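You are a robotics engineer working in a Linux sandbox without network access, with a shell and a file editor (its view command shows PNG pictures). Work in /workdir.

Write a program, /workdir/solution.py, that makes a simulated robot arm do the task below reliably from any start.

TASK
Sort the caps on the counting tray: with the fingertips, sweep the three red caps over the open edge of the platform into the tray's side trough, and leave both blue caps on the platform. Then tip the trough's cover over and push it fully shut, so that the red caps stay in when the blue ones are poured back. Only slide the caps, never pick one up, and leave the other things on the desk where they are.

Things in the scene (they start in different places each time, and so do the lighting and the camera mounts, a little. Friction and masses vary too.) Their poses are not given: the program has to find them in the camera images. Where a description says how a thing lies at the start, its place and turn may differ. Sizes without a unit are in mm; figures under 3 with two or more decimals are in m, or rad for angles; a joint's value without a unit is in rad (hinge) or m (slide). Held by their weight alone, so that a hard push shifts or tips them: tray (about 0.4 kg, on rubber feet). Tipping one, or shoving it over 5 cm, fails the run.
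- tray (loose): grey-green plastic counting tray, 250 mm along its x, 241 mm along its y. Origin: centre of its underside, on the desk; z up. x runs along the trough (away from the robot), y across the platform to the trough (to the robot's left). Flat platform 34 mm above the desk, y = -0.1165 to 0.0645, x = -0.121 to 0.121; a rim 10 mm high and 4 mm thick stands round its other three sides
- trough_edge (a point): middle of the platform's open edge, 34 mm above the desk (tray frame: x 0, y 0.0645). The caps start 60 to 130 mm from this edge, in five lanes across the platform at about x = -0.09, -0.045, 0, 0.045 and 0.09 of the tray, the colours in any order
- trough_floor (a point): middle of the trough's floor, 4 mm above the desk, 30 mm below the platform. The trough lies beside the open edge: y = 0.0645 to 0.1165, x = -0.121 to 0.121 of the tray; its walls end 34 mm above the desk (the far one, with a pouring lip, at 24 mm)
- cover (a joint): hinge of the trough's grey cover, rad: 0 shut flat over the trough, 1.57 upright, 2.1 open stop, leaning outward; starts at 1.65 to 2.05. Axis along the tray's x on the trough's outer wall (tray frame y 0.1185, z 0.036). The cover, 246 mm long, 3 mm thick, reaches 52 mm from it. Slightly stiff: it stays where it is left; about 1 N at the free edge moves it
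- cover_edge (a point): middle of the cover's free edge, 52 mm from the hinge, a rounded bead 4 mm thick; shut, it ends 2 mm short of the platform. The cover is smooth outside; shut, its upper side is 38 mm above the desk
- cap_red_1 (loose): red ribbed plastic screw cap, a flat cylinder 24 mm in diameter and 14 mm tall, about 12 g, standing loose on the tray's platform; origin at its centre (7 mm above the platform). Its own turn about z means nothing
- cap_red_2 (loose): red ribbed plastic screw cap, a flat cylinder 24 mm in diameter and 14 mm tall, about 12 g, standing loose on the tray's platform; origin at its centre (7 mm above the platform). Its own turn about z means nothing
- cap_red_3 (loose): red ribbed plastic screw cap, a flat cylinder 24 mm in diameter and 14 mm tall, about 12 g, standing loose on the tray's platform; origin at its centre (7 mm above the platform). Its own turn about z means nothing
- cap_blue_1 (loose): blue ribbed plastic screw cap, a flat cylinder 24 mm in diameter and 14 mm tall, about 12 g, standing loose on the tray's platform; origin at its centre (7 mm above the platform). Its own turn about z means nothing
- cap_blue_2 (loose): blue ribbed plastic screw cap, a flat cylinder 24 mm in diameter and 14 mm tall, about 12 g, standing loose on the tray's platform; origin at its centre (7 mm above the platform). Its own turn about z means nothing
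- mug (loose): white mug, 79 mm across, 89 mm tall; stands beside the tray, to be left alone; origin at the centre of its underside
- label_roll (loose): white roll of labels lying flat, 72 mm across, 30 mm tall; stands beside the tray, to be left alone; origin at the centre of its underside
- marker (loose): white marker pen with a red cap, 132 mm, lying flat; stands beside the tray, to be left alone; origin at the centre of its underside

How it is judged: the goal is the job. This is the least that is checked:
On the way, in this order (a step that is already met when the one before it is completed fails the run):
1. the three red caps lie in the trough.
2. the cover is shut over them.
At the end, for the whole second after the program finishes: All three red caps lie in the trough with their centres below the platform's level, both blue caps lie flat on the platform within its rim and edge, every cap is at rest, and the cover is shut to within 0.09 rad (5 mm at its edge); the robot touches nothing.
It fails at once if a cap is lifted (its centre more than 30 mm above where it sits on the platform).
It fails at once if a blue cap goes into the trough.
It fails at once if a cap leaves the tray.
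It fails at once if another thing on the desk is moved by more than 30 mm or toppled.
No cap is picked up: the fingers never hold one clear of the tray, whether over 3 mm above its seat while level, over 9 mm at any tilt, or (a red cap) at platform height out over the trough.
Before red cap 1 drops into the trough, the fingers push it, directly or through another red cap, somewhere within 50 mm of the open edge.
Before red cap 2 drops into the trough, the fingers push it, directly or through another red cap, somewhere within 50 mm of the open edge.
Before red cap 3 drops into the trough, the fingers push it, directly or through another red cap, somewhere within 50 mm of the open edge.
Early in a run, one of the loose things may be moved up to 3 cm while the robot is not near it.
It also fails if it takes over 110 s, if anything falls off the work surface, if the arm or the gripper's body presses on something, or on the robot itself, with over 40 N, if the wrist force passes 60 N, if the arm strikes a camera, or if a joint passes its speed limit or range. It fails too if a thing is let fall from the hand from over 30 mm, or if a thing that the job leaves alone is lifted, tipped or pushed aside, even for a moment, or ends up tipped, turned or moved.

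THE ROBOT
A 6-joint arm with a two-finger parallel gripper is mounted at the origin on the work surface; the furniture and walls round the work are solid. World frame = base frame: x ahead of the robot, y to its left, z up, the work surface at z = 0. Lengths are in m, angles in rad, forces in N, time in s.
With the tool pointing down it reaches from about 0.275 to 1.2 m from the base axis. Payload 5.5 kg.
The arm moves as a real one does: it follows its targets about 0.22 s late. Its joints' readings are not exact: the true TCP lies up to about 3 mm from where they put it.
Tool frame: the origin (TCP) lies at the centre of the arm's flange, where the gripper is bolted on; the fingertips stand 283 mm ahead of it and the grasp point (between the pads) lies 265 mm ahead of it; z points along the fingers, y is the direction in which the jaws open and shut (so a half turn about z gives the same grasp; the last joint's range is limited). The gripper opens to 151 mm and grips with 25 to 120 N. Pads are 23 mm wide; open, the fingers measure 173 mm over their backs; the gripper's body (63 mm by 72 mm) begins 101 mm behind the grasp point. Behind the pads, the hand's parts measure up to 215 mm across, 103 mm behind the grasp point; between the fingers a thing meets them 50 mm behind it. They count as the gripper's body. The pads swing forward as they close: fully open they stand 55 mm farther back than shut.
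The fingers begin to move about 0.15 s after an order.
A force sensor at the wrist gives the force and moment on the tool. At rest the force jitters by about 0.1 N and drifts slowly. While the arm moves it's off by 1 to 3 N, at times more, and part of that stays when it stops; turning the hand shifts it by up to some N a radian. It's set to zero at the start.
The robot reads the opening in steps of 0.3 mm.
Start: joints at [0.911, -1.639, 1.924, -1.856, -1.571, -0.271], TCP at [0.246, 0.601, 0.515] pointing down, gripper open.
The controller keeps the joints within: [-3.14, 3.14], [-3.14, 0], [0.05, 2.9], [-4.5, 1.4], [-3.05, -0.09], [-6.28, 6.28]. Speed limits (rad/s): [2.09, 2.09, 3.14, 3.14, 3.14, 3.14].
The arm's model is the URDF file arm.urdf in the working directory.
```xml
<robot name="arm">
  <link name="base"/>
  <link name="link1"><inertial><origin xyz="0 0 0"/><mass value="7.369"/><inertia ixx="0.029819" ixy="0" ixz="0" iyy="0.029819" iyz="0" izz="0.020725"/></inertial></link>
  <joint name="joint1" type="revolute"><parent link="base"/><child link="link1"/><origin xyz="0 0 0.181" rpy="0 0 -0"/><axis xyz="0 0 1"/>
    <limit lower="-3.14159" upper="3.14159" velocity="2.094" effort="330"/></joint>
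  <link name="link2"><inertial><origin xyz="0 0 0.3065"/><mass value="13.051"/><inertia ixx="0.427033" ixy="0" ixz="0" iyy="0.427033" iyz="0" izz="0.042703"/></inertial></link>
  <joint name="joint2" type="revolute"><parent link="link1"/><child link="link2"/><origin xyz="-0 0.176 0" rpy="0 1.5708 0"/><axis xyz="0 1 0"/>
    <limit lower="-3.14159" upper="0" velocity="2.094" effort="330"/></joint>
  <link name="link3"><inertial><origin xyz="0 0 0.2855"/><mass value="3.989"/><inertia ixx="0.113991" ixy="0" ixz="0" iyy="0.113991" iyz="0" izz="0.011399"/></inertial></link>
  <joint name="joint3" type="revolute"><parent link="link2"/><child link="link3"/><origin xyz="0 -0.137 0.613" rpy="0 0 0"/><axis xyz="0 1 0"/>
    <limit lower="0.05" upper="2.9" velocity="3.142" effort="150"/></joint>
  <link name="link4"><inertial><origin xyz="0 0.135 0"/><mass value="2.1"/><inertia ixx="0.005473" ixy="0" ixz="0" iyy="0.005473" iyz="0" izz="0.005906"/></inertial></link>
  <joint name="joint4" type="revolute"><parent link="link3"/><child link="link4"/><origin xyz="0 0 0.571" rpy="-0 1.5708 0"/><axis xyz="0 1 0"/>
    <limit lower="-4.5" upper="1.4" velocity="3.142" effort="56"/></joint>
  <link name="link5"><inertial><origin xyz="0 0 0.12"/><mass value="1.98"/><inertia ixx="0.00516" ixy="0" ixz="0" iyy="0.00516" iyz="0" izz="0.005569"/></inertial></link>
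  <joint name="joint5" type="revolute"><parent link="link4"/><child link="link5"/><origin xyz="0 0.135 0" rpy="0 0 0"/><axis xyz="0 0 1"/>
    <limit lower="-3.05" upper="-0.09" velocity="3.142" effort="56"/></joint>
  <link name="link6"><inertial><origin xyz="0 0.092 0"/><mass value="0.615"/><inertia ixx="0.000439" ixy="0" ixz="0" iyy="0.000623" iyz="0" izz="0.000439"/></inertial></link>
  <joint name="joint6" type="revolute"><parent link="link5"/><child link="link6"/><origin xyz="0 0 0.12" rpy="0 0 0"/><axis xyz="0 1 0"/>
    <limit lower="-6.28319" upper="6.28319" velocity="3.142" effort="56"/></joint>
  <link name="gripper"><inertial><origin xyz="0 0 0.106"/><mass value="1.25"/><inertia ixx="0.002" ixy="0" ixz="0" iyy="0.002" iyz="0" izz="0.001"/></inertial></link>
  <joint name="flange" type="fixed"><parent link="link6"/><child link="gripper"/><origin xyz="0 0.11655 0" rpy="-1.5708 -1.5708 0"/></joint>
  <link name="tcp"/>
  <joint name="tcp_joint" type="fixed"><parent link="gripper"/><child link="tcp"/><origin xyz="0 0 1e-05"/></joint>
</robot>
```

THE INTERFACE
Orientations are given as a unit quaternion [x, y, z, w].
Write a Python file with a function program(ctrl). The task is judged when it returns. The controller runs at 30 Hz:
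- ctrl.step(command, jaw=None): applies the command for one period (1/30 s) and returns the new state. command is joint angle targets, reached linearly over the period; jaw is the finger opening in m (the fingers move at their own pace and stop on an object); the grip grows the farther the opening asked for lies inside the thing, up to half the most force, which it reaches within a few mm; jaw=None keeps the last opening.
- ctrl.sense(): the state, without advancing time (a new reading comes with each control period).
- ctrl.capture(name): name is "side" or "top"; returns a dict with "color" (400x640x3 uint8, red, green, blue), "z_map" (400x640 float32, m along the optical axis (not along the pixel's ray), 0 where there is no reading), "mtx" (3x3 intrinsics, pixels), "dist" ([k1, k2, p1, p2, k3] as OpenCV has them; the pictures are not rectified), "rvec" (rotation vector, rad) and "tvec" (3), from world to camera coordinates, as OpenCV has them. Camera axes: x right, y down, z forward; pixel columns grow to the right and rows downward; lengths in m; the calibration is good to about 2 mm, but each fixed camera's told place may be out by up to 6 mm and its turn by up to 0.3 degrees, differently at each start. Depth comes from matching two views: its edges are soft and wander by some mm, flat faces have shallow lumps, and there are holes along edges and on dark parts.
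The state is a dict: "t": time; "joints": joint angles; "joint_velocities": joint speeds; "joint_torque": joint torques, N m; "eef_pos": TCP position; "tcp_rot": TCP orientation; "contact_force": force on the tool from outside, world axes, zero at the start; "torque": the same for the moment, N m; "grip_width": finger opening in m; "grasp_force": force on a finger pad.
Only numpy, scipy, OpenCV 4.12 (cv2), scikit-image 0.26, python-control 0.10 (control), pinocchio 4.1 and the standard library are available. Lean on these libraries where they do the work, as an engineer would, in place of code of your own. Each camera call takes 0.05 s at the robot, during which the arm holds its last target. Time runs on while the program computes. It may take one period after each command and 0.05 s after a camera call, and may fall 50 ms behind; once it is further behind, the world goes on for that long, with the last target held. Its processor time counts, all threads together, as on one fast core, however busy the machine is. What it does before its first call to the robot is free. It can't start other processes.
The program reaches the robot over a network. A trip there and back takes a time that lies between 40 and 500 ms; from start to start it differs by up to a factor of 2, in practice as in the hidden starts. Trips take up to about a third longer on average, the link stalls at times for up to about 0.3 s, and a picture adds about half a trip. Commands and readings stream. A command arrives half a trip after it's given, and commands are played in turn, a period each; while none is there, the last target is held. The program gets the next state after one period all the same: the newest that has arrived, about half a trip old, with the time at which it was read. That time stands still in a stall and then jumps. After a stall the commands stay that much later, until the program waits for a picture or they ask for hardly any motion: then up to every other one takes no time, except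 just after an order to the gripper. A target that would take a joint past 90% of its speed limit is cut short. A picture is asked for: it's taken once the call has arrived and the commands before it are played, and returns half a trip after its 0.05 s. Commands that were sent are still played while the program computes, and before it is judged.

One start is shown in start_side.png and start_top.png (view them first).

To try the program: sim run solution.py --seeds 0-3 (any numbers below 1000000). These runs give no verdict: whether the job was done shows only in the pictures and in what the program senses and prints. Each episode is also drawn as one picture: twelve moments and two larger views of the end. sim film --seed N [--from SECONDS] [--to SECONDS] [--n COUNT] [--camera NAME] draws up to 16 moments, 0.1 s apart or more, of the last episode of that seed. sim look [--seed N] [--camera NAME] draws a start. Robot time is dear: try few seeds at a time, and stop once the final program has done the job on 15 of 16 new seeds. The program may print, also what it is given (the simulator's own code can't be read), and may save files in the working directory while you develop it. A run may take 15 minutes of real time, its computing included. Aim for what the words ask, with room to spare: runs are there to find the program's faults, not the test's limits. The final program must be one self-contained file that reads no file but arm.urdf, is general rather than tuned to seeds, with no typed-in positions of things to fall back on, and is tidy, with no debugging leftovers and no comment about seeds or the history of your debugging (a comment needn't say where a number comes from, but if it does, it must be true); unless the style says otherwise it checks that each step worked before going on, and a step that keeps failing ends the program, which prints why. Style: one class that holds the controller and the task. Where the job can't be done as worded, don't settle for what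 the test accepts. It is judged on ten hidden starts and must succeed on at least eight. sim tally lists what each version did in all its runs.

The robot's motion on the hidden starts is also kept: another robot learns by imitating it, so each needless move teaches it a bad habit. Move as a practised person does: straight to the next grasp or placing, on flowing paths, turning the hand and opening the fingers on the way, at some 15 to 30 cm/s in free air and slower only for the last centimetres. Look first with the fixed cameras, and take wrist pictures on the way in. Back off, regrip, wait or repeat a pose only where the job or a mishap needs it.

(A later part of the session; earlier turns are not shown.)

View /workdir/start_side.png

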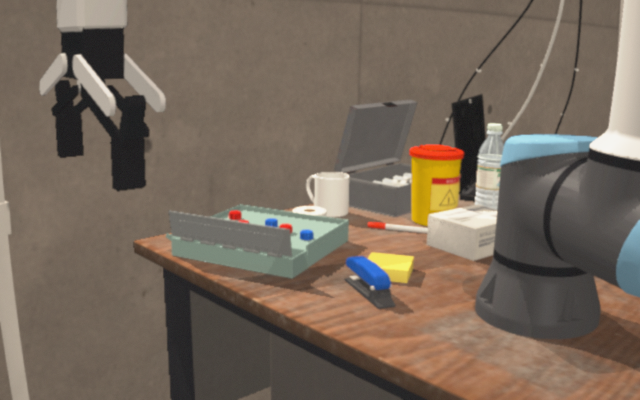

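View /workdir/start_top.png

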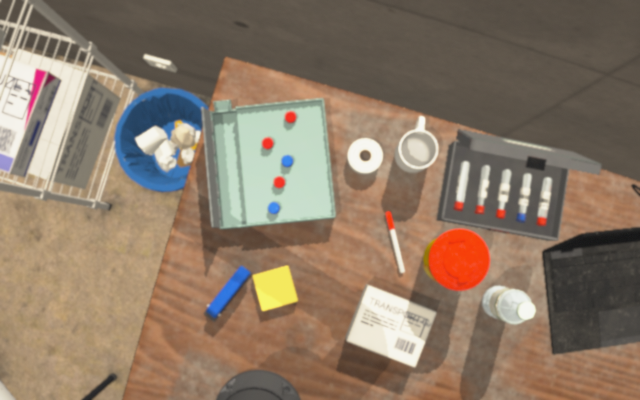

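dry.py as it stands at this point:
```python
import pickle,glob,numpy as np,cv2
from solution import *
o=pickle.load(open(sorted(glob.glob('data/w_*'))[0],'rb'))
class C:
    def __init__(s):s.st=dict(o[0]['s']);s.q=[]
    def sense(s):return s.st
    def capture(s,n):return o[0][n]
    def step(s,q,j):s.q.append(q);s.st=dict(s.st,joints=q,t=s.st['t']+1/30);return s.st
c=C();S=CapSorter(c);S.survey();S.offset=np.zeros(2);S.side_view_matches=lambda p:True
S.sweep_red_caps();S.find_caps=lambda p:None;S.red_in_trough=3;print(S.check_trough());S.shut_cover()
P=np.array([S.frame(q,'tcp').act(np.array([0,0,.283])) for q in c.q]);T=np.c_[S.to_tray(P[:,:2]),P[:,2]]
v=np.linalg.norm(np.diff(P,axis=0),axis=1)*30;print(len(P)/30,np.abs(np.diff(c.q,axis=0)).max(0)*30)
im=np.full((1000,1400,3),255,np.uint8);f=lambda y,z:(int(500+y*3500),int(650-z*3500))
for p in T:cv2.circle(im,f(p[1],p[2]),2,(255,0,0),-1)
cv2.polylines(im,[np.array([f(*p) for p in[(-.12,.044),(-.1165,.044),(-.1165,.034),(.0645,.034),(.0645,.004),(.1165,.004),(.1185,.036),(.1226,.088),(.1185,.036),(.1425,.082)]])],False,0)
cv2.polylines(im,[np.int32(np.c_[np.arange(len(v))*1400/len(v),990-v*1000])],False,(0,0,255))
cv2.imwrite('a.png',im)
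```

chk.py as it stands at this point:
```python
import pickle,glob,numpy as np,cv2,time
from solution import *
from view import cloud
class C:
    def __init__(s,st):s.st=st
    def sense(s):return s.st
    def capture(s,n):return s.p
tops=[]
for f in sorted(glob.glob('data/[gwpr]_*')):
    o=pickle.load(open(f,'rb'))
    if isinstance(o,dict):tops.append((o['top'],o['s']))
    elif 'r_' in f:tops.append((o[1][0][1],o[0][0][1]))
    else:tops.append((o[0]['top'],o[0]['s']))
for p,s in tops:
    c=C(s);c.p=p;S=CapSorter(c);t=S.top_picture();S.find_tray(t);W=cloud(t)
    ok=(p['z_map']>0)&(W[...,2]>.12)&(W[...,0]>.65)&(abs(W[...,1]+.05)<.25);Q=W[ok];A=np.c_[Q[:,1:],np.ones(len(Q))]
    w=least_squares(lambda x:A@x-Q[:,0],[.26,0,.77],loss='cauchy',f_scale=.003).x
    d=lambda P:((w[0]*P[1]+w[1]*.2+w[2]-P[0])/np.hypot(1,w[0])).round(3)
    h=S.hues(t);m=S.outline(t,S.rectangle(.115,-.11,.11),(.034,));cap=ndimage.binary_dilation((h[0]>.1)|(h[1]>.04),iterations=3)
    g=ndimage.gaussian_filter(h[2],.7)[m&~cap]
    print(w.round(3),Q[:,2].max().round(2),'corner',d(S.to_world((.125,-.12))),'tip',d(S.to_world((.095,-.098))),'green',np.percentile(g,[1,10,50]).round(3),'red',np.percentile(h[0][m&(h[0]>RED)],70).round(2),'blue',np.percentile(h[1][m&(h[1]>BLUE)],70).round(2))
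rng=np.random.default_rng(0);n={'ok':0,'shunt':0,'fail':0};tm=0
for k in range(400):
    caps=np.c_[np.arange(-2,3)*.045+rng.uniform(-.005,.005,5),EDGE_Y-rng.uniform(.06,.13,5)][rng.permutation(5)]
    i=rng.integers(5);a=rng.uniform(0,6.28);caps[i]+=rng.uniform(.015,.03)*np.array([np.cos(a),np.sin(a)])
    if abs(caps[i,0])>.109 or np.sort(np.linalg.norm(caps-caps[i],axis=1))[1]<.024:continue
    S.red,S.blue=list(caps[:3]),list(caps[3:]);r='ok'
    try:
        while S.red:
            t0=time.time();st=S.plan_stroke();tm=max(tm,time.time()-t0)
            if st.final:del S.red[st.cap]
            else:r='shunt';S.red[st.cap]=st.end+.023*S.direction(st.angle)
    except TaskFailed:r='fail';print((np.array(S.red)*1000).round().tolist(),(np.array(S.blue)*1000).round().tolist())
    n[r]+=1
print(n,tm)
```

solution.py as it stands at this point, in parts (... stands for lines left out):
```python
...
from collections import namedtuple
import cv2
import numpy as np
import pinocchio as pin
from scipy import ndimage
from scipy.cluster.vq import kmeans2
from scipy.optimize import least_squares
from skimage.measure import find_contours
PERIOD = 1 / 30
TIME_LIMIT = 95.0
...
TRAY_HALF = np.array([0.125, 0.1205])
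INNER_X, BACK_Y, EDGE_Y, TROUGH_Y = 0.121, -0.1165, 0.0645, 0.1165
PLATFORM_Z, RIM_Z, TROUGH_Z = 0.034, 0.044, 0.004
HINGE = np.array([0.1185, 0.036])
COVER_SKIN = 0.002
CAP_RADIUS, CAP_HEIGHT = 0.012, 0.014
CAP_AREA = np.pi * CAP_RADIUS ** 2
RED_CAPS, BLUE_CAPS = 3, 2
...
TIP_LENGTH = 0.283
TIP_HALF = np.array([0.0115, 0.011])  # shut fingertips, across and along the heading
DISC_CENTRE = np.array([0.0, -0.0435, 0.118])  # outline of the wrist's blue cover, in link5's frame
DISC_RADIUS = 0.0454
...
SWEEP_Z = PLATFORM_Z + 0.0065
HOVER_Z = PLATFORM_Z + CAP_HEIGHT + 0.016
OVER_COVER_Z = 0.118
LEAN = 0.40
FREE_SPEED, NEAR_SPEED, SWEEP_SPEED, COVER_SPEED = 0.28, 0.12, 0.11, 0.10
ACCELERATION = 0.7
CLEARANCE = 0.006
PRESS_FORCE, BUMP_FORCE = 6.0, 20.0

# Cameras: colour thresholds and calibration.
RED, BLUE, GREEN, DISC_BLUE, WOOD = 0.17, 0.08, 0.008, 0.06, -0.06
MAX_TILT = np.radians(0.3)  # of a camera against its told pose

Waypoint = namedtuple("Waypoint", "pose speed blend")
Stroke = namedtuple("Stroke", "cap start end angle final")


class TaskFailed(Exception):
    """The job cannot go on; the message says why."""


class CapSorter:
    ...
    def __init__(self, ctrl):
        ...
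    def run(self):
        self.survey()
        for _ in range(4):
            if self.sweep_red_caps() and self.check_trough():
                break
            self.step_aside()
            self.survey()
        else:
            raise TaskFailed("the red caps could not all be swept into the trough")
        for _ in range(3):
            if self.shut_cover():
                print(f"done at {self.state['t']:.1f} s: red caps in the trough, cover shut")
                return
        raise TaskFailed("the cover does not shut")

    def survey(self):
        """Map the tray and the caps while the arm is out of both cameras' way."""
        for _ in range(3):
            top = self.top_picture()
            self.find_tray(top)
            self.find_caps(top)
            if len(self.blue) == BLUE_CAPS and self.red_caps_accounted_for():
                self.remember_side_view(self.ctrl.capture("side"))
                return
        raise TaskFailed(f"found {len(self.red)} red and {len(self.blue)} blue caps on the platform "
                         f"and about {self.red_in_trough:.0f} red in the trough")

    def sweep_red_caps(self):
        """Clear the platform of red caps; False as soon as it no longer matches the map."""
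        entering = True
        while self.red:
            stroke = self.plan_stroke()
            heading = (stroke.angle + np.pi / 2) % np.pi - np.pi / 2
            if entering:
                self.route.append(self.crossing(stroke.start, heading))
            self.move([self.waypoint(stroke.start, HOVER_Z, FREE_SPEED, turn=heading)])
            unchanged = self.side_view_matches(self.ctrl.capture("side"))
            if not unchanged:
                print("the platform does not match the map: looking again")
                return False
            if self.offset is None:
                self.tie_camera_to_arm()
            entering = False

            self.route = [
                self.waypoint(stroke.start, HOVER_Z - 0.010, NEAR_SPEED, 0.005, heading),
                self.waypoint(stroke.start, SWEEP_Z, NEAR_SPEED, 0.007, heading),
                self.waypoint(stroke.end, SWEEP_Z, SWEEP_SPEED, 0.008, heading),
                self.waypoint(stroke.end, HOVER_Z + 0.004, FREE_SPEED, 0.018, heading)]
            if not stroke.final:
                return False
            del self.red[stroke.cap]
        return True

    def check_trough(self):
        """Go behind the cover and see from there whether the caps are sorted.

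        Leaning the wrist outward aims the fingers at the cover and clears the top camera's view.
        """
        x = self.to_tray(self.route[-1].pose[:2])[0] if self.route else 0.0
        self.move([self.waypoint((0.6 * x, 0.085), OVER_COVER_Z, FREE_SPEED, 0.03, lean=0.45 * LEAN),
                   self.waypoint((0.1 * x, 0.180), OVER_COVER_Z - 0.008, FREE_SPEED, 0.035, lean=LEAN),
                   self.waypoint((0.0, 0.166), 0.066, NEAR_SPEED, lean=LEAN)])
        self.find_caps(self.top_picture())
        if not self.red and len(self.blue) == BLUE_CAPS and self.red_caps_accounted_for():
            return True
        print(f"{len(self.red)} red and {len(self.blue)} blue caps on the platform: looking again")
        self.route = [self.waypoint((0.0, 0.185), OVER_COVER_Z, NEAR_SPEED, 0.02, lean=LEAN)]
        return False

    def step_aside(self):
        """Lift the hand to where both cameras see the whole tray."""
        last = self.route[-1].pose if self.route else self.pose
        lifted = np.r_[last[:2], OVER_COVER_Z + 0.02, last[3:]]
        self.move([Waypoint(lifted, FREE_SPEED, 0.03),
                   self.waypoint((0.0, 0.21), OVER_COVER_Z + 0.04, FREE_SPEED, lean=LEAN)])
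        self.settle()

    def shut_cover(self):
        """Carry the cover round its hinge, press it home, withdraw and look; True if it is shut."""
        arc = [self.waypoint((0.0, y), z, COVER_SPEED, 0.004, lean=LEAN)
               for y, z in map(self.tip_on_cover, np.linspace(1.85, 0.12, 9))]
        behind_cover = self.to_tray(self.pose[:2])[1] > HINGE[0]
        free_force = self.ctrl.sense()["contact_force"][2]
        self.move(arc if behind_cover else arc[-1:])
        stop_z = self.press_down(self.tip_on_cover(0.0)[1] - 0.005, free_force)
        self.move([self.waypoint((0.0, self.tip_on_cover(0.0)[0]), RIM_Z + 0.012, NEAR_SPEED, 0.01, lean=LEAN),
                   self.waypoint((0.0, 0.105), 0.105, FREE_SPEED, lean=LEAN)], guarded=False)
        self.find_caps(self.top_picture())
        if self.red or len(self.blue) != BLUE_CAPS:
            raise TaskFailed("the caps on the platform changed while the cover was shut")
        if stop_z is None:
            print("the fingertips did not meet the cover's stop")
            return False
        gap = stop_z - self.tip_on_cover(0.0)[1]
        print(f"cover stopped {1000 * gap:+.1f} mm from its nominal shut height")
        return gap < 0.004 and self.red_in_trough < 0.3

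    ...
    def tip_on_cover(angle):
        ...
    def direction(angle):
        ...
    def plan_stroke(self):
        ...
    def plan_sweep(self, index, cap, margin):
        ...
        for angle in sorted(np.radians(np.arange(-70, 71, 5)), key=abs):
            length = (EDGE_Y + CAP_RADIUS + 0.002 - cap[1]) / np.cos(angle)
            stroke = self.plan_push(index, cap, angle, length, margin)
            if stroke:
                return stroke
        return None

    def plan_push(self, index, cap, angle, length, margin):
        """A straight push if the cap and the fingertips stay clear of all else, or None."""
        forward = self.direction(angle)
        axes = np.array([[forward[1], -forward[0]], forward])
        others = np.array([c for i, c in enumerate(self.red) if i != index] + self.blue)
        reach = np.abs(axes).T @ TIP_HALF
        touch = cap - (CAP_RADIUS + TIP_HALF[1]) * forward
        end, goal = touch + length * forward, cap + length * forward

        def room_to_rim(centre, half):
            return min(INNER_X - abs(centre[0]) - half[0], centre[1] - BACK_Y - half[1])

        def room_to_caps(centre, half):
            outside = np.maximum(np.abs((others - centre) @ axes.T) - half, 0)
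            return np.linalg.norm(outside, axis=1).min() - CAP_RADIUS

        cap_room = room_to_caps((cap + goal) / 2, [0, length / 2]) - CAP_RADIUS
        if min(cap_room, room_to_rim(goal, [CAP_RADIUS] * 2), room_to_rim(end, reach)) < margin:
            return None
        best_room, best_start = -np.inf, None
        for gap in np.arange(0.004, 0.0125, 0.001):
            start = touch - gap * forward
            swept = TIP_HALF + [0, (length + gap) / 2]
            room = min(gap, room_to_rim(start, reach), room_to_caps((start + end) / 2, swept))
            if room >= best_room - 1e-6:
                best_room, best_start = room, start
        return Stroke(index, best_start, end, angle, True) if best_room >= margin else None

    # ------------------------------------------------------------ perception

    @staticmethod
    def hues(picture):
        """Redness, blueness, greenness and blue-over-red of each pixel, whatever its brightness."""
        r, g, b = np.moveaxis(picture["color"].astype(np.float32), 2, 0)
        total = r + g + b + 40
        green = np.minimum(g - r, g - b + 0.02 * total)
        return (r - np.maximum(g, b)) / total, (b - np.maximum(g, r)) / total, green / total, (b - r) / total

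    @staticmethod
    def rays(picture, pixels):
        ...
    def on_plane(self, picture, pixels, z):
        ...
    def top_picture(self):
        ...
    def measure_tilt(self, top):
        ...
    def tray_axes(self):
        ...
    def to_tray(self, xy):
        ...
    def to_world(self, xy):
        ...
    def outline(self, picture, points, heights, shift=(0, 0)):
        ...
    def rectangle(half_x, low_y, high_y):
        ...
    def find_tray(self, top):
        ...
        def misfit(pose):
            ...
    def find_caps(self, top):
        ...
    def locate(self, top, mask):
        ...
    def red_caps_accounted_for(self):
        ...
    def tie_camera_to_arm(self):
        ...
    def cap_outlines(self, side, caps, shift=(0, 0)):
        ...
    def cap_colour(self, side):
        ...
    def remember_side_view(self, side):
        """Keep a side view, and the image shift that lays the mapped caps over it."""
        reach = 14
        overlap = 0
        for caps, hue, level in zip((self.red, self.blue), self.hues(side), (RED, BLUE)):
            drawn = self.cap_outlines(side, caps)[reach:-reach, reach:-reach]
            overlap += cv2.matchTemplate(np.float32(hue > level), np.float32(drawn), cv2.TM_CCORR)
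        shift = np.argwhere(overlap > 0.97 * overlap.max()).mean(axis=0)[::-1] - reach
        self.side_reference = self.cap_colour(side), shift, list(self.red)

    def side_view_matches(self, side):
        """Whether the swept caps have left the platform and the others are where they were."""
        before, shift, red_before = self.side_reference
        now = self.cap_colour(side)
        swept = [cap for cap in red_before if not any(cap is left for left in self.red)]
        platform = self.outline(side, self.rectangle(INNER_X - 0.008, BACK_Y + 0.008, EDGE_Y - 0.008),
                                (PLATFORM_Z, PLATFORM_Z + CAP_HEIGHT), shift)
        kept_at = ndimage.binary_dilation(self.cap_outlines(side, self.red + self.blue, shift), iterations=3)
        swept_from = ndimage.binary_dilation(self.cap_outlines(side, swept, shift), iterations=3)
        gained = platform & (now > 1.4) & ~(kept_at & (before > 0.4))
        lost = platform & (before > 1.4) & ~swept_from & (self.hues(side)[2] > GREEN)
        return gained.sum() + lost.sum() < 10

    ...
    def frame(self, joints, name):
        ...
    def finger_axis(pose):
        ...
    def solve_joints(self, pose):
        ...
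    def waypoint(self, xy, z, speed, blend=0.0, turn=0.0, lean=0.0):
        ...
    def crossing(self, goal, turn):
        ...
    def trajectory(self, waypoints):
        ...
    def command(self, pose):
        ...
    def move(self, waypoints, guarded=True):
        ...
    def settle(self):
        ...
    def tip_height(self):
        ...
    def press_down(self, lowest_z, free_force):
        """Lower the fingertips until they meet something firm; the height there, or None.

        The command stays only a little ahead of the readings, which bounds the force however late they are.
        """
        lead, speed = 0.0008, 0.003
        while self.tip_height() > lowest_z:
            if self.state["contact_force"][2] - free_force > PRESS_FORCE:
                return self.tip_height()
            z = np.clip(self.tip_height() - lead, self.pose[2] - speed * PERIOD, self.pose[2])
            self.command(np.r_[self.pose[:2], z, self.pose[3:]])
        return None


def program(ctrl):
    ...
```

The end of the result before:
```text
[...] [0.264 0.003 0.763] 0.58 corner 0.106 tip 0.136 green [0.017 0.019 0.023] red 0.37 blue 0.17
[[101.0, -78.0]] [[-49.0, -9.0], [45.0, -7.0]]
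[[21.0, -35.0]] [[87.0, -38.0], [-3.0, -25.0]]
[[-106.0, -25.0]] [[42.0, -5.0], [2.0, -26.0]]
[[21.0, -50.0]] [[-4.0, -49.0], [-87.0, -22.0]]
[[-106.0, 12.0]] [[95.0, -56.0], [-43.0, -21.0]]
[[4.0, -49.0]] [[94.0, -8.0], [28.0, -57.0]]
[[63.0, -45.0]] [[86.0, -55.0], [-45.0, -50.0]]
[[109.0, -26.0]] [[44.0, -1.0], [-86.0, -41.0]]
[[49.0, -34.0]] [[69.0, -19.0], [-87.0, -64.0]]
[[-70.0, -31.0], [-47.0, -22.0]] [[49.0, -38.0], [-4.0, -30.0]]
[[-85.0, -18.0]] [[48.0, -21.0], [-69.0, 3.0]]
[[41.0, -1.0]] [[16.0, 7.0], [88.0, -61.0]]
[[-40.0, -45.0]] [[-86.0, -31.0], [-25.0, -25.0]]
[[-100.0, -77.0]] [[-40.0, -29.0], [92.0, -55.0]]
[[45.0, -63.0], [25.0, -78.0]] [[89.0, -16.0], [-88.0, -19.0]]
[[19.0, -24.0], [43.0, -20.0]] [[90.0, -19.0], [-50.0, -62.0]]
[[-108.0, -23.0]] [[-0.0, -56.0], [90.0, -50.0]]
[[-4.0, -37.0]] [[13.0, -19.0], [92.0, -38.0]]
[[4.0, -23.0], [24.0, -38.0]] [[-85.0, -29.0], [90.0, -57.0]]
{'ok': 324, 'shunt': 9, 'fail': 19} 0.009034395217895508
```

```bash
cd /workdir; python - <<'E'
s=open('solution.py').read()
def rep(a,b):
    global s
    assert s.count(a)==1,a
    s=s.replace(a,b)
a=s.index("    def plan_push(");b=s.index("    # ------------------------------------------------------------ perception")
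s=s[:a]+'''    def plan_push(self, index, cap, angle, length, margin):
        """A straight push if the cap and the fingertips stay clear of all else, or None."""
        forward = self.direction(angle)
        axes = np.array([[forward[1], -forward[0]], forward])
        others = np.array([c for i, c in enumerate(self.red) if i != index] + self.blue)
        reach = np.abs(axes).T @ TIP_HALF

        def room_to_rim(centre, half):
            return min(INNER_X - abs(centre[0]) - half[0], centre[1] - BACK_Y - half[1])

        def room_to_caps(centre, half):
            outside = np.maximum(np.abs((others - centre) @ axes.T) - half, 0)
            return np.linalg.norm(outside, axis=1) - CAP_RADIUS

        def cap_room(travel):
            return np.r_[room_to_caps(cap + travel / 2 * forward, [0, travel / 2]) - CAP_RADIUS,
                         room_to_rim(cap + travel * forward, [CAP_RADIUS] * 2)]

        # A cap that is already close to something may move as long as it gets no closer.
        if np.any(cap_room(length) < np.minimum(margin, cap_room(0.0) - 0.0005)):
            return None
        for aside in (0.0, -0.003, 0.003, -0.006, 0.006):
            touch = cap + np.array([aside, -CAP_RADIUS - TIP_HALF[1]]) @ axes
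            end = touch + length * forward
            gaps = np.arange(0.012, 0.0035, -0.001)
            room = [min(gap, room_to_rim(touch - gap * forward, reach), room_to_rim(end, reach),
                        *room_to_caps((touch + end - gap * forward) / 2, TIP_HALF + [0, (length + gap) / 2]))
                    for gap in gaps]
            best = np.argmax(np.round(room, 5))
            if room[best] >= margin:
                return Stroke(index, touch - gaps[best] * forward, end, angle, True)
        return None

'''+s[b:]
rep("np.linspace(1.85, 0.12, 9)","np.linspace(1.85, 0.065, 9)")
rep("lead, speed = 0.0008, 0.003","lead, speed = 0.0014, 0.005")
rep("self.waypoint((0.0, 0.105), 0.105,","self.waypoint((0.0, 0.115), 0.105,")
rep("for _ in range(4):\n            if self.sweep","for _ in range(6):\n            if self.sweep")
rep("""        self.side_reference = self.cap_colour(side), shift, list(self.red)
""","""        tray = self.outline(side, self.rectangle(TRAY_HALF[0], -TRAY_HALF[1], TRAY_HALF[1]), (0.0, RIM_Z), shift)
        tray = ndimage.binary_erosion(tray & (self.hues(side)[2] > GREEN))
        self.side_reference = self.cap_colour(side), tray, shift, list(self.red)
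""")
rep('''caps have left the platform and the others are where they were."""
        before, shift, red_before = self.side_reference
        now = self.cap_colour(side)
''','''caps have left the platform and all else is where it was."""
        before, tray_before, shift, red_before = self.side_reference
        now = self.cap_colour(side)
        redness, _, greenness, _ = self.hues(side)
''')
rep("""(self.hues(side)[2] > GREEN)
        return gained.sum() + lost.sum() < 10""","""(greenness > GREEN)
        bared_desk = tray_before & (redness > RED / 3) & ~ndimage.binary_dilation(now > 1, iterations=2)
        return gained.sum() + lost.sum() < 10 and bared_desk.sum() < 60""")
rep("""            unchanged = self.side_view_matches(self.ctrl.capture("side"))
            if not unchanged:
""","""            if not self.side_view_matches(self.ctrl.capture("side")):
""")
open('solution.py','w').write(s)
E
python chk.py | tail -12
cat > nudge_tail.py <<'E'

import pickle,time
def program(ctrl):
    # the robot itself displaces a thing, then runs the task from the stale map
    S=CapSorter(ctrl);S.survey();W=S.waypoint;home=S.pose.copy()
    mode=int(abs(S.tray_xy[0])*1e6)%3 if MODE is None else MODE
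    if mode==0:
        c=min(S.red,key=lambda c:c[1]);f=np.array([0,-1.]);d=.03
    elif mode==1:
        c,b=max(((r,b) for r in S.red for b in S.blue if abs(r[0]-b[0])<.06),key=lambda p:p[1][1]-p[0][1]);f=np.array([np.sign(b[0]-c[0]),0]);d=.03
    else:
        c=np.array([0,-.1165+.012]);f=np.array([0,-1.]);d=.025
    if mode==1:
        f=np.array([f[0],-.6]);f/=np.linalg.norm(f)
    turn=(np.arctan2(-f[0],f[1])+np.pi/2)%np.pi-np.pi/2
    st=c-(.030 if mode<2 else .006)*f;en=c+(d-.023 if mode<2 else d+.001)*f
    S.route=[S.crossing(st,turn)];S.move([W(st,HOVER_Z,FREE_SPEED,turn=turn)]);S.tie_camera_to_arm()
    S.move([W(st,SWEEP_Z-.001,.1,.002,turn),W(en,SWEEP_Z-.001,.04,turn=turn)]);S.settle();S.move([W(en-.003*f,HOVER_Z,.1,turn=turn)])
    S.route=[Waypoint(np.r_[S.pose[:2],.14,S.pose[3:]],.28,.03)];S.move([Waypoint(home,.28,0)]);S.offset=None
    print('mode',mode,'nudged at',S.state['t'],c.round(3),f)
    sv=S.survey;n=[0]
    def survey():
        n[0]+=1
        if n[0]>1:sv();print('  map',S.tray_xy.round(3),np.round(S.red,3).tolist(),np.round(S.blue,3).tolist())
    S.survey=survey;ps=S.plan_stroke
    def plan():
        s=ps();print('  stroke',s.start.round(3),round(s.angle,2),s.final);return s
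    S.plan_stroke=plan
    try:S.run()
    except TaskFailed as e:print('stopped',e)
E
for m in 0 1 2; do (cat solution.py; echo "MODE=$m"; cat nudge_tail.py) > nudge$m.py; sim run nudge$m.py --seeds $((30+m==30?31:(m==1?32:30))); done
```

```text
[ 0.271 -0.002  0.765] 0.6 corner 0.066 tip 0.097 green [0.019 0.02  0.023] red 0.38 blue 0.16
[ 0.266 -0.005  0.764] 0.6 corner 0.038 tip 0.073 green [0.039 0.04  0.042] red 0.51 blue 0.21
[ 0.271 -0.001  0.766] 0.54 corner 0.044 tip 0.077 green [0.02  0.022 0.025] red 0.31 blue 0.16
[0.262 0.003 0.761] 0.58 corner 0.015 tip 0.052 green [0.022 0.025 0.031] red 0.53 blue 0.19
[ 0.265 -0.006  0.763] 0.54 corner 0.08 tip 0.113 green [0.014 0.014 0.015] red 0.34 blue 0.14
[0.271 0.002 0.769] 0.54 corner 0.049 tip 0.086 green [0.012 0.016 0.02 ] red 0.28 blue 0.13
[0.27  0.001 0.76 ] 0.57 corner 0.041 tip 0.074 green [0.022 0.022 0.025] red 0.43 blue 0.19
[0.269 0.001 0.768] 0.57 corner 0.064 tip 0.095 green [0.02  0.021 0.025] red 0.46 blue 0.17
[0.264 0.003 0.763] 0.58 corner 0.106 tip 0.136 green [0.017 0.019 0.023] red 0.37 blue 0.17
[[101.0, -78.0]] [[-49.0, -9.0], [45.0, -7.0]]
[[-100.0, -77.0]] [[-40.0, -29.0], [92.0, -55.0]]
{'ok': 340, 'shunt': 10, 'fail': 2} 0.030541419982910156
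seed 31: ran (27.26 s)
  peaks (forces smoothed over 0.04 s; joint_speed as a share of its limit): {'wrist_N': 1.97, 'joint_speed': 0.38}
  printed:
    mode 0 nudged at 11.2667 [-0.088 -0.061] [ 0. -1.]
      stroke [-0.088 -0.095] 0.0 True
    the platform does not match the map: looking again
      map [ 0.503 -0.069] [[0.094, -0.027], [0.002, -0.049], [-0.088, -0.092]] [[0.043, -0.042], [-0.04, -0.043]]
      stroke [ 0.002 -0.084] 0.0 True
      stroke [ 0.094 -0.062] 0.0 True
    stopped no red cap can be reached without touching a blue one or the rim
seed 31 drawn, picture: /workdir/pics/film_28_31.png
1 run
seed 32: ran (41.56 s)
  peaks (forces smoothed over 0.04 s; joint_speed as a share of its limit): {'wrist_N': 21.17, 'joint_speed': 0.33}
  printed:
    mode 1 nudged at 12.5 [ 0.044 -0.052] [-0.85749293 -0.51449576]
      stroke [-0.089 -0.03 ] 0.0 True
    the platform does not match the map: looking again
      map [ 0.553 -0.053] [[0.018, -0.068], [-0.042, -0.031], [-0.089, 0.005]] [[0.091, 0.001], [0.001, 0.001]]
      stroke [-0.089 -0.03 ] 0.0 True
      stroke [-0.042 -0.066] 0.0 True
      stroke [ 0.007 -0.096] -0.26 True
    cover stopped -0.0 mm from its nominal shut height
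    done at 39.3 s: red caps in the trough, cover shut
seed 32 drawn, picture: /workdir/pics/film_29_32.png
1 run
seed 30: ran (39.44 s)
  peaks (forces smoothed over 0.04 s; joint_speed as a share of its limit): {'wrist_N': 23.04, 'joint_speed': 0.35}
  printed:
    mode 2 nudged at 12.025 [ 0.    -0.105] [ 0. -1.]
      stroke [-0.087 -0.038] 0.0 True
    the platform does not match the map: looking again
      map [ 0.516 -0.081] [[0.087, -0.021], [0.004, -0.036], [-0.087, -0.003]] [[0.046, -0.011], [-0.046, -0.022]]
      stroke [-0.087 -0.038] 0.0 True
      stroke [ 0.004 -0.071] 0.0 True
      stroke [ 0.087 -0.056] 0.0 True
    cover stopped -0.1 mm from its nominal shut height
    done at 37.3 s: red caps in the trough, cover shut
seed 30 drawn, picture: /workdir/pics/film_30_30.png
1 run
```

```bash
cd /workdir; python - <<'E'
s=open('solution.py').read()
def rep(a,b):
    global s
    assert s.count(a)==1,a
    s=s.replace(a,b)
rep("""        for _ in range(3):
            if self.shut_cover():
                print(f"done at {self.state['t']:.1f} s: red caps in the trough, cover shut")""","""        self.route = self.cover_arc()
        for _ in range(3):
            if self.shut_cover():
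                print("done: red caps in the trough, blue caps on the platform, cover shut")""")
a=s.index("    def shut_cover(");b=s.index("        self.find_caps(self.top_picture())\n        if self.red or")
s=s[:a]+'''    def cover_arc(self):
        """Waypoints that carry the cover round its hinge until it is nearly shut."""
        return [self.waypoint((0.0, y), z, COVER_SPEED, 0.004, lean=LEAN)
                for y, z in map(self.tip_on_cover, np.linspace(1.85, 0.3, 8))]

    def shut_cover(self):
        """Press the cover home, withdraw and look; True if it is shut."""
        y, shut_z = self.tip_on_cover(0.0)
        free_force = self.ctrl.sense()["contact_force"][2]
        self.move([self.waypoint((0.0, y), shut_z + 0.0023, COVER_SPEED, lean=LEAN)])
        stop_z = self.press_down(shut_z - 0.005, free_force)
        self.move([self.waypoint((0.0, y), shut_z + 0.014, NEAR_SPEED, 0.01, lean=LEAN),
                   self.waypoint((0.0, TROUGH_Y), 0.105, FREE_SPEED, lean=LEAN)], guarded=False)
'''+s[b:]
rep("gap = stop_z - self.tip_on_cover(0.0)[1]","gap = stop_z - shut_z")
rep("overlap > 0.97","overlap >= 0.97")
rep("""        gained = platform & (now > 1.4) & ~(kept_at & (before > 0.4))
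""","""        stray = platform & (now > 1.4) & ((before < 0.4) | (swept_from & ~kept_at))
""")
rep("gained.sum()","stray.sum()")
rep('''"""Clear the platform of red caps; False as soon as it no longer matches the map."""''','''"""Clear the platform of red caps; False as soon as the map needs to be made anew."""''')
rep('Stroke = namedtuple("Stroke", "cap start end angle final")','Stroke = namedtuple("Stroke", "cap start end angle final")  # final: ends over the trough')
open('solution.py','w').write(s)
E
python dry.py; (sed 's/^        return stray.sum() + lost.sum()/        print("side",stray.sum(),lost.sum(),bared_desk.sum())\n&/; s/^        self.offset = centre.*/&;print("offset",self.offset.round(4),np.median(np.abs(fit.fun)).round(4),len(edge))/' solution.py; cat dev_tail.py) > dev.py; sim run dev.py --seeds 40-43,14,15 | grep -v drawn; python ana.py 6
```

View /workdir/a.png

```text
True
the fingertips did not meet the cover's stop
14.633333333333333 [0.64318873 0.4028199  0.33928525 0.55363512 0.46185414 0.56856255]
seed 40: ran (20.53 s)
  peaks (forces smoothed over 0.04 s; joint_speed as a share of its limit): {'wrist_N': 20.23, 'joint_speed': 0.34}
  printed:
    side 0 0 0
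    offset [ 0.0054 -0.0005] 0.0004 271
    side 0 0 0
    side 1 0 0
    cover stopped -0.1 mm from its nominal shut height
    done: red caps in the trough, blue caps on the platform, cover shut
    log 427343143
seed 41: ran (19.92 s, 0.05 s of it while the program computed)
  peaks (forces smoothed over 0.04 s; joint_speed as a share of its limit): {'wrist_N': 20.69, 'joint_speed': 0.33}
  printed:
    side 0 0 0
    offset [ 0.0043 -0.0003] 0.0004 309
    side 0 0 0
    side 0 0 0
    cover stopped -0.1 mm from its nominal shut height
    done: red caps in the trough, blue caps on the platform, cover shut
    log 399508222
seed 42: ran (24.34 s, 0.05 s of it while the program computed)
  peaks (forces smoothed over 0.04 s; joint_speed as a share of its limit): {'wrist_N': 23.96, 'joint_speed': 0.35}
  printed:
    side 1 0 0
    offset [-0.003  -0.0011] 0.0003 267
    side 2 0 0
    side 0 0 0
    cover stopped -0.1 mm from its nominal shut height
    done: red caps in the trough, blue caps on the platform, cover shut
    log 308162374
seed 43: ran (23.77 s, 0.05 s of it while the program computed)
  peaks (forces smoothed over 0.04 s; joint_speed as a share of its limit): {'wrist_N': 21.01, 'joint_speed': 0.35}
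  printed:
    side 0 0 0
    offset [ 0.0012 -0.0033] 0.0008 315
    side 0 0 0
    side 0 0 0
    cover stopped -0.0 mm from its nominal shut height
    done: red caps in the trough, blue caps on the platform, cover shut
    log 883011104
seed 14: ran (21.52 s)
  peaks (forces smoothed over 0.04 s; joint_speed as a share of its limit): {'wrist_N': 20.04, 'joint_speed': 0.33}
  printed:
    side 0 0 0
    offset [ 0.002  -0.0086] 0.0004 280
    side 0 0 0
    side 0 0 0
    cover stopped -0.0 mm from its nominal shut height
    done: red caps in the trough, blue caps on the platform, cover shut
    log 783313868
seed 15: ran (23.1 s)
  peaks (forces smoothed over 0.04 s; joint_speed as a share of its limit): {'wrist_N': 25.36, 'joint_speed': 0.35}
  printed:
    side 0 0 0
    offset [-0.0015 -0.0018] 0.0006 283
    side 0 0 0
    side 0 0 0
    cover stopped -0.1 mm from its nominal shut height
    done: red caps in the trough, blue caps on the platform, cover shut
    log 215254410
6 run
399508222 pics 8 trough 2.69 blue moved 0.2 tray [ 0.54  -0.019 -0.075] wall 0.197 F before cover 2.1 minz 0.0406
308162374 pics 8 trough 2.51 blue moved 0.1 tray [ 0.518 -0.097 -0.076] wall 0.106 F before cover 2.5 minz 0.0405
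427343143 pics 8 trough 2.49 blue moved 0.2 tray [ 0.493 -0.082  0.257] wall 0.123 F before cover 2.7 minz 0.0406
883011104 pics 8 trough 2.52 blue moved 0.1 tray [ 0.556 -0.089 -0.124] wall 0.122 F before cover 2.5 minz 0.0406
783313868 pics 8 trough 2.9 blue moved 0.3 tray [ 0.556 -0.066  0.22 ] wall 0.084 F before cover 2.0 minz 0.0405
215254410 pics 8 trough 2.3 blue moved 0.0 tray [ 0.519 -0.092  0.284] wall 0.116 F before cover 2.8 minz 0.0406
```

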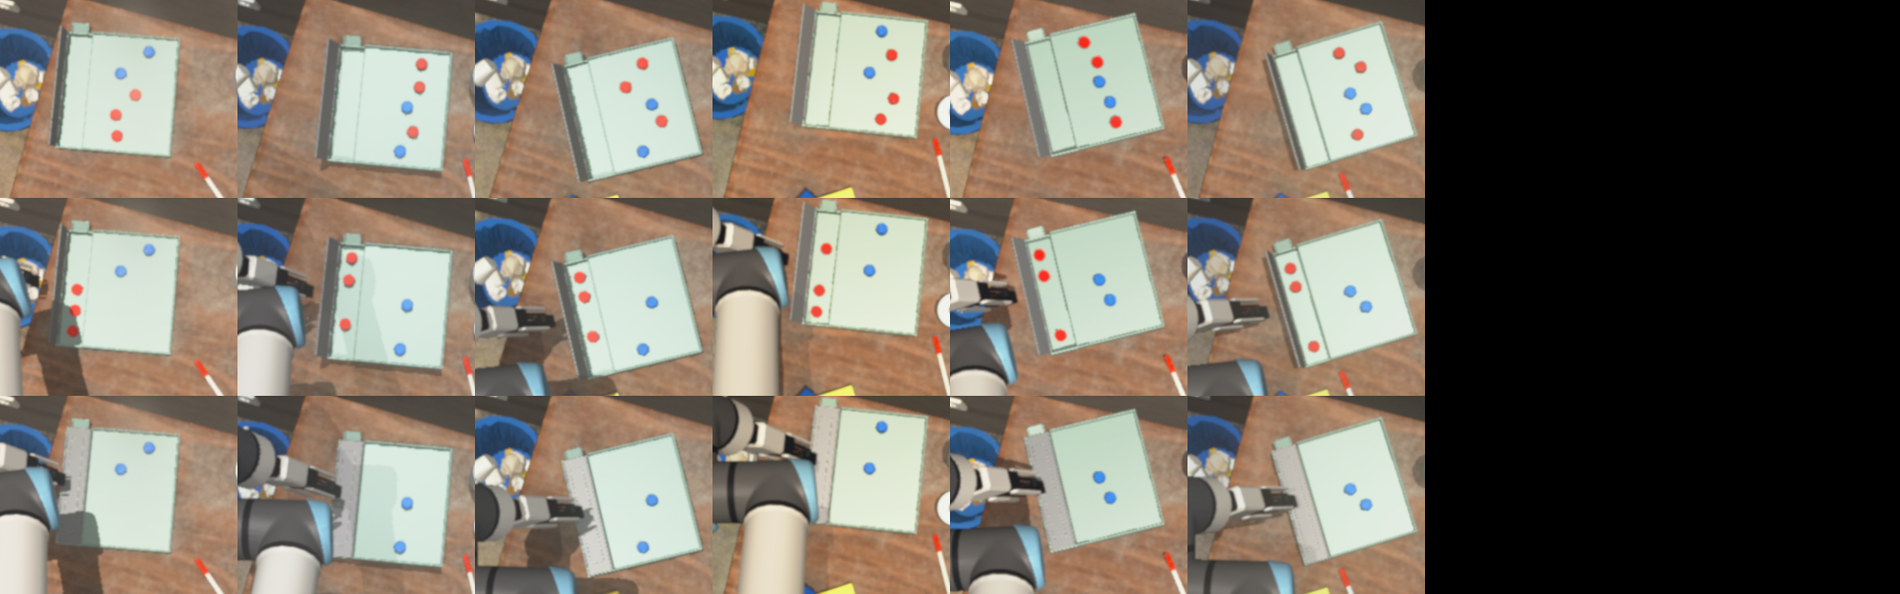

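```bash
cd /workdir; cat > chk2.py <<'E'
import pickle,glob,numpy as np,cv2
import solution
from solution import *
src=open('chk.py').read();exec(src[src.index('class C'):src.index('for p,s in tops')])
for p,s in tops:
    c=C(s);c.p=p;S=CapSorter(c);t=S.top_picture();S.find_tray(t);S.find_caps(t);h=S.hues(t);p0=np.r_[S.tray_xy,S.tray_yaw];r0=np.array(sorted(map(tuple,S.red+S.blue)))
    pk=lambda cs,k:min(np.percentile(h[k][S.cap_outlines(t,[c])],70) for c in cs).round(3)
    m=S.outline(t,S.rectangle(.115,-.11,.11),(.034,));cap=ndimage.binary_dilation((h[0]>.06)|(h[1]>.04),iterations=3)
    out=[pk(S.red,0),pk(S.blue,1),np.percentile(ndimage.gaussian_filter(h[2],.7)[m&~cap],5).round(3)]
    for name,fn in dict(haze=lambda x:x*.7+.3*235,haze2=lambda x:x*.55+.45*235,warm=lambda x:x*[1.04,1,.94],cold=lambda x:x*[.95,1,1.05],dark=lambda x:x*.5).items():
        im=p['color'].astype(float)
        if 'haze' in name: im[m]=fn(im[m])
        else: im=fn(im)
        c.p=dict(p,color=np.clip(im,0,255).astype(np.uint8));t2=S.top_picture()
        try:
            S.find_tray(t2);S.find_caps(t2);out.append((name,len(S.red),len(S.blue),int(S.red_caps_accounted_for()),float((abs(np.r_[S.tray_xy,S.tray_yaw*.1]-p0*[1,1,.1]).max()*1000).round(1))))
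        except Exception as e:out.append((name,'FAIL'))
    print(*out)
E
python chk2.py
```

```text
0.447 0.186 0.022 ('haze', 3, 2, 1, 0.0) ('haze2', 3, 2, 1, 0.0) ('warm', 3, 2, 1, 0.7) ('cold', 3, 2, 1, 1.3) ('dark', 3, 2, 1, 0.2)
0.388 0.135 0.016 ('haze', 3, 2, 1, 0.0) ('haze2', 0, 0, 0, 0.0) ('warm', 'FAIL') ('cold', 3, 2, 1, 1.3) ('dark', 3, 2, 1, 0.1)
0.496 0.171 0.026 ('haze', 3, 2, 1, 0.0) ('haze2', 3, 0, 1, 0.0) ('warm', 3, 2, 1, 0.8) ('cold', 3, 2, 1, 1.3) ('dark', 3, 2, 1, 0.1)
0.474 0.186 0.026 ('haze', 3, 2, 1, 0.0) ('haze2', 3, 2, 1, 0.0) ('warm', 3, 2, 1, 0.7) ('cold', 3, 2, 1, 1.6) ('dark', 3, 2, 1, 0.2)
0.398 0.162 0.013 ('haze', 3, 2, 1, 0.0) ('haze2', 'FAIL') ('warm', 'FAIL') ('cold', 3, 2, 1, 1.1) ('dark', 3, 2, 1, 0.1)
0.374 0.168 0.021 ('haze', 3, 2, 1, 0.0) ('haze2', 0, 0, 0, 0.0) ('warm', 3, 2, 1, 0.6) ('cold', 3, 2, 1, 1.0) ('dark', 3, 2, 1, 0.1)
0.276 0.148 0.021 ('haze', 0, 2, 0, 0.0) ('haze2', 0, 0, 0, 0.0) ('warm', 3, 2, 1, 1.0) ('cold', 3, 2, 1, 2.5) ('dark', 3, 2, 1, 0.2)
0.354 0.185 0.021 ('haze', 3, 2, 1, 0.0) ('haze2', 0, 2, 0, 0.0) ('warm', 3, 2, 1, 0.7) ('cold', 3, 2, 1, 1.2) ('dark', 3, 2, 1, 0.1)
0.294 0.153 0.017 ('haze', 3, 2, 1, 0.0) ('haze2', 0, 0, 0, 0.0) ('warm', 'FAIL') ('cold', 3, 2, 1, 1.4) ('dark', 3, 2, 1, 0.1)
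0.416 0.207 0.036 ('haze', 3, 2, 1, 0.0) ('haze2', 1, 2, 0, 0.0) ('warm', 3, 2, 1, 0.9) ('cold', 3, 2, 1, 1.5) ('dark', 3, 2, 1, 0.1)
0.393 0.187 0.027 ('haze', 3, 2, 1, 0.0) ('haze2', 0, 2, 0, 0.0) ('warm', 3, 2, 1, 0.8) ('cold', 3, 2, 1, 2.0) ('dark', 3, 2, 1, 0.1)
0.19 0.105 0.017 ('haze', 0, 0, 0, 0.0) ('haze2', 0, 0, 0, 0.0) ('warm', 'FAIL') ('cold', 2, 2, 0, 1.3) ('dark', 3, 2, 1, 0.1)
0.251 0.123 0.022 ('haze', 0, 1, 0, 0.0) ('haze2', 0, 0, 0, 0.0) ('warm', 3, 2, 1, 1.1) ('cold', 3, 2, 1, 2.5) ('dark', 3, 2, 1, 0.2)
0.294 0.15 0.021 ('haze', 3, 2, 1, 0.0) ('haze2', 0, 0, 0, 0.0) ('warm', 3, 2, 1, 0.8) ('cold', 3, 2, 1, 1.8) ('dark', 3, 2, 1, 0.1)
0.382 0.165 0.011 ('haze', 3, 2, 1, 3.0) ('haze2', 'FAIL') ('warm', 'FAIL') ('cold', 3, 2, 1, 1.2) ('dark', 3, 2, 1, 0.1)
0.482 0.185 0.024 ('haze', 3, 2, 1, 0.0) ('haze2', 3, 2, 1, 0.0) ('warm', 3, 2, 1, 0.8) ('cold', 3, 2, 1, 1.5) ('dark', 3, 2, 1, 0.1)
0.252 0.12 0.014 ('haze', 1, 0, 0, 0.0) ('haze2', 0, 0, 0, 0.0) ('warm', 'FAIL') ('cold', 3, 2, 1, 2.1) ('dark', 3, 2, 1, 0.1)
0.345 0.126 0.016 ('haze', 3, 1, 1, 0.0) ('haze2', 0, 0, 0, 0.0) ('warm', 'FAIL') ('cold', 3, 2, 1, 1.4) ('dark', 3, 2, 1, 0.1)
0.365 0.15 0.02 ('haze', 3, 2, 1, 0.0) ('haze2', 0, 0, 0, 0.0) ('warm', 3, 2, 1, 0.8) ('cold', 3, 2, 1, 1.4) ('dark', 3, 2, 1, 0.1)
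0.5 0.204 0.04 ('haze', 3, 2, 1, 0.0) ('haze2', 3, 2, 1, 0.0) ('warm', 3, 2, 1, 0.7) ('cold', 3, 2, 1, 1.2) ('dark', 3, 2, 1, 0.2)
0.302 0.149 0.021 ('haze', 3, 2, 1, 0.0) ('haze2', 0, 0, 0, 0.0) ('warm', 3, 2, 1, 0.9) ('cold', 3, 2, 1, 1.8) ('dark', 3, 2, 1, 0.1)
0.482 0.185 0.024 ('haze', 3, 2, 1, 0.0) ('haze2', 3, 2, 1, 0.0) ('warm', 3, 2, 1, 0.8) ('cold', 3, 2, 1, 1.5) ('dark', 3, 2, 1, 0.1)
0.334 0.137 0.014 ('haze', 3, 2, 1, 0.0) ('haze2', 0, 0, 0, 0.0) ('warm', 'FAIL') ('cold', 3, 2, 1, 1.3) ('dark', 3, 2, 1, 0.1)
0.252 0.12 0.014 ('haze', 1, 0, 0, 0.0) ('haze2', 0, 0, 0, 0.0) ('warm', 'FAIL') ('cold', 3, 2, 1, 2.1) ('dark', 3, 2, 1, 0.1)
0.423 0.19 0.022 ('haze', 3, 2, 1, 0.0) ('haze2', 1, 2, 0, 0.0) ('warm', 3, 2, 1, 0.7) ('cold', 3, 2, 1, 1.1) ('dark', 3, 2, 1, 0.1)
0.425 0.166 0.02 ('haze', 3, 2, 1, 0.0) ('haze2', 2, 0, 0, 0.0) ('warm', 3, 2, 1, 0.6) ('cold', 3, 2, 1, 1.0) ('dark', 3, 2, 1, 0.1)
0.331 0.16 0.018 ('haze', 3, 2, 1, 0.0) ('haze2', 0, 0, 0, 0.0) ('warm', 'FAIL') ('cold', 3, 2, 1, 1.4) ('dark', 3, 2, 1, 0.1)
```

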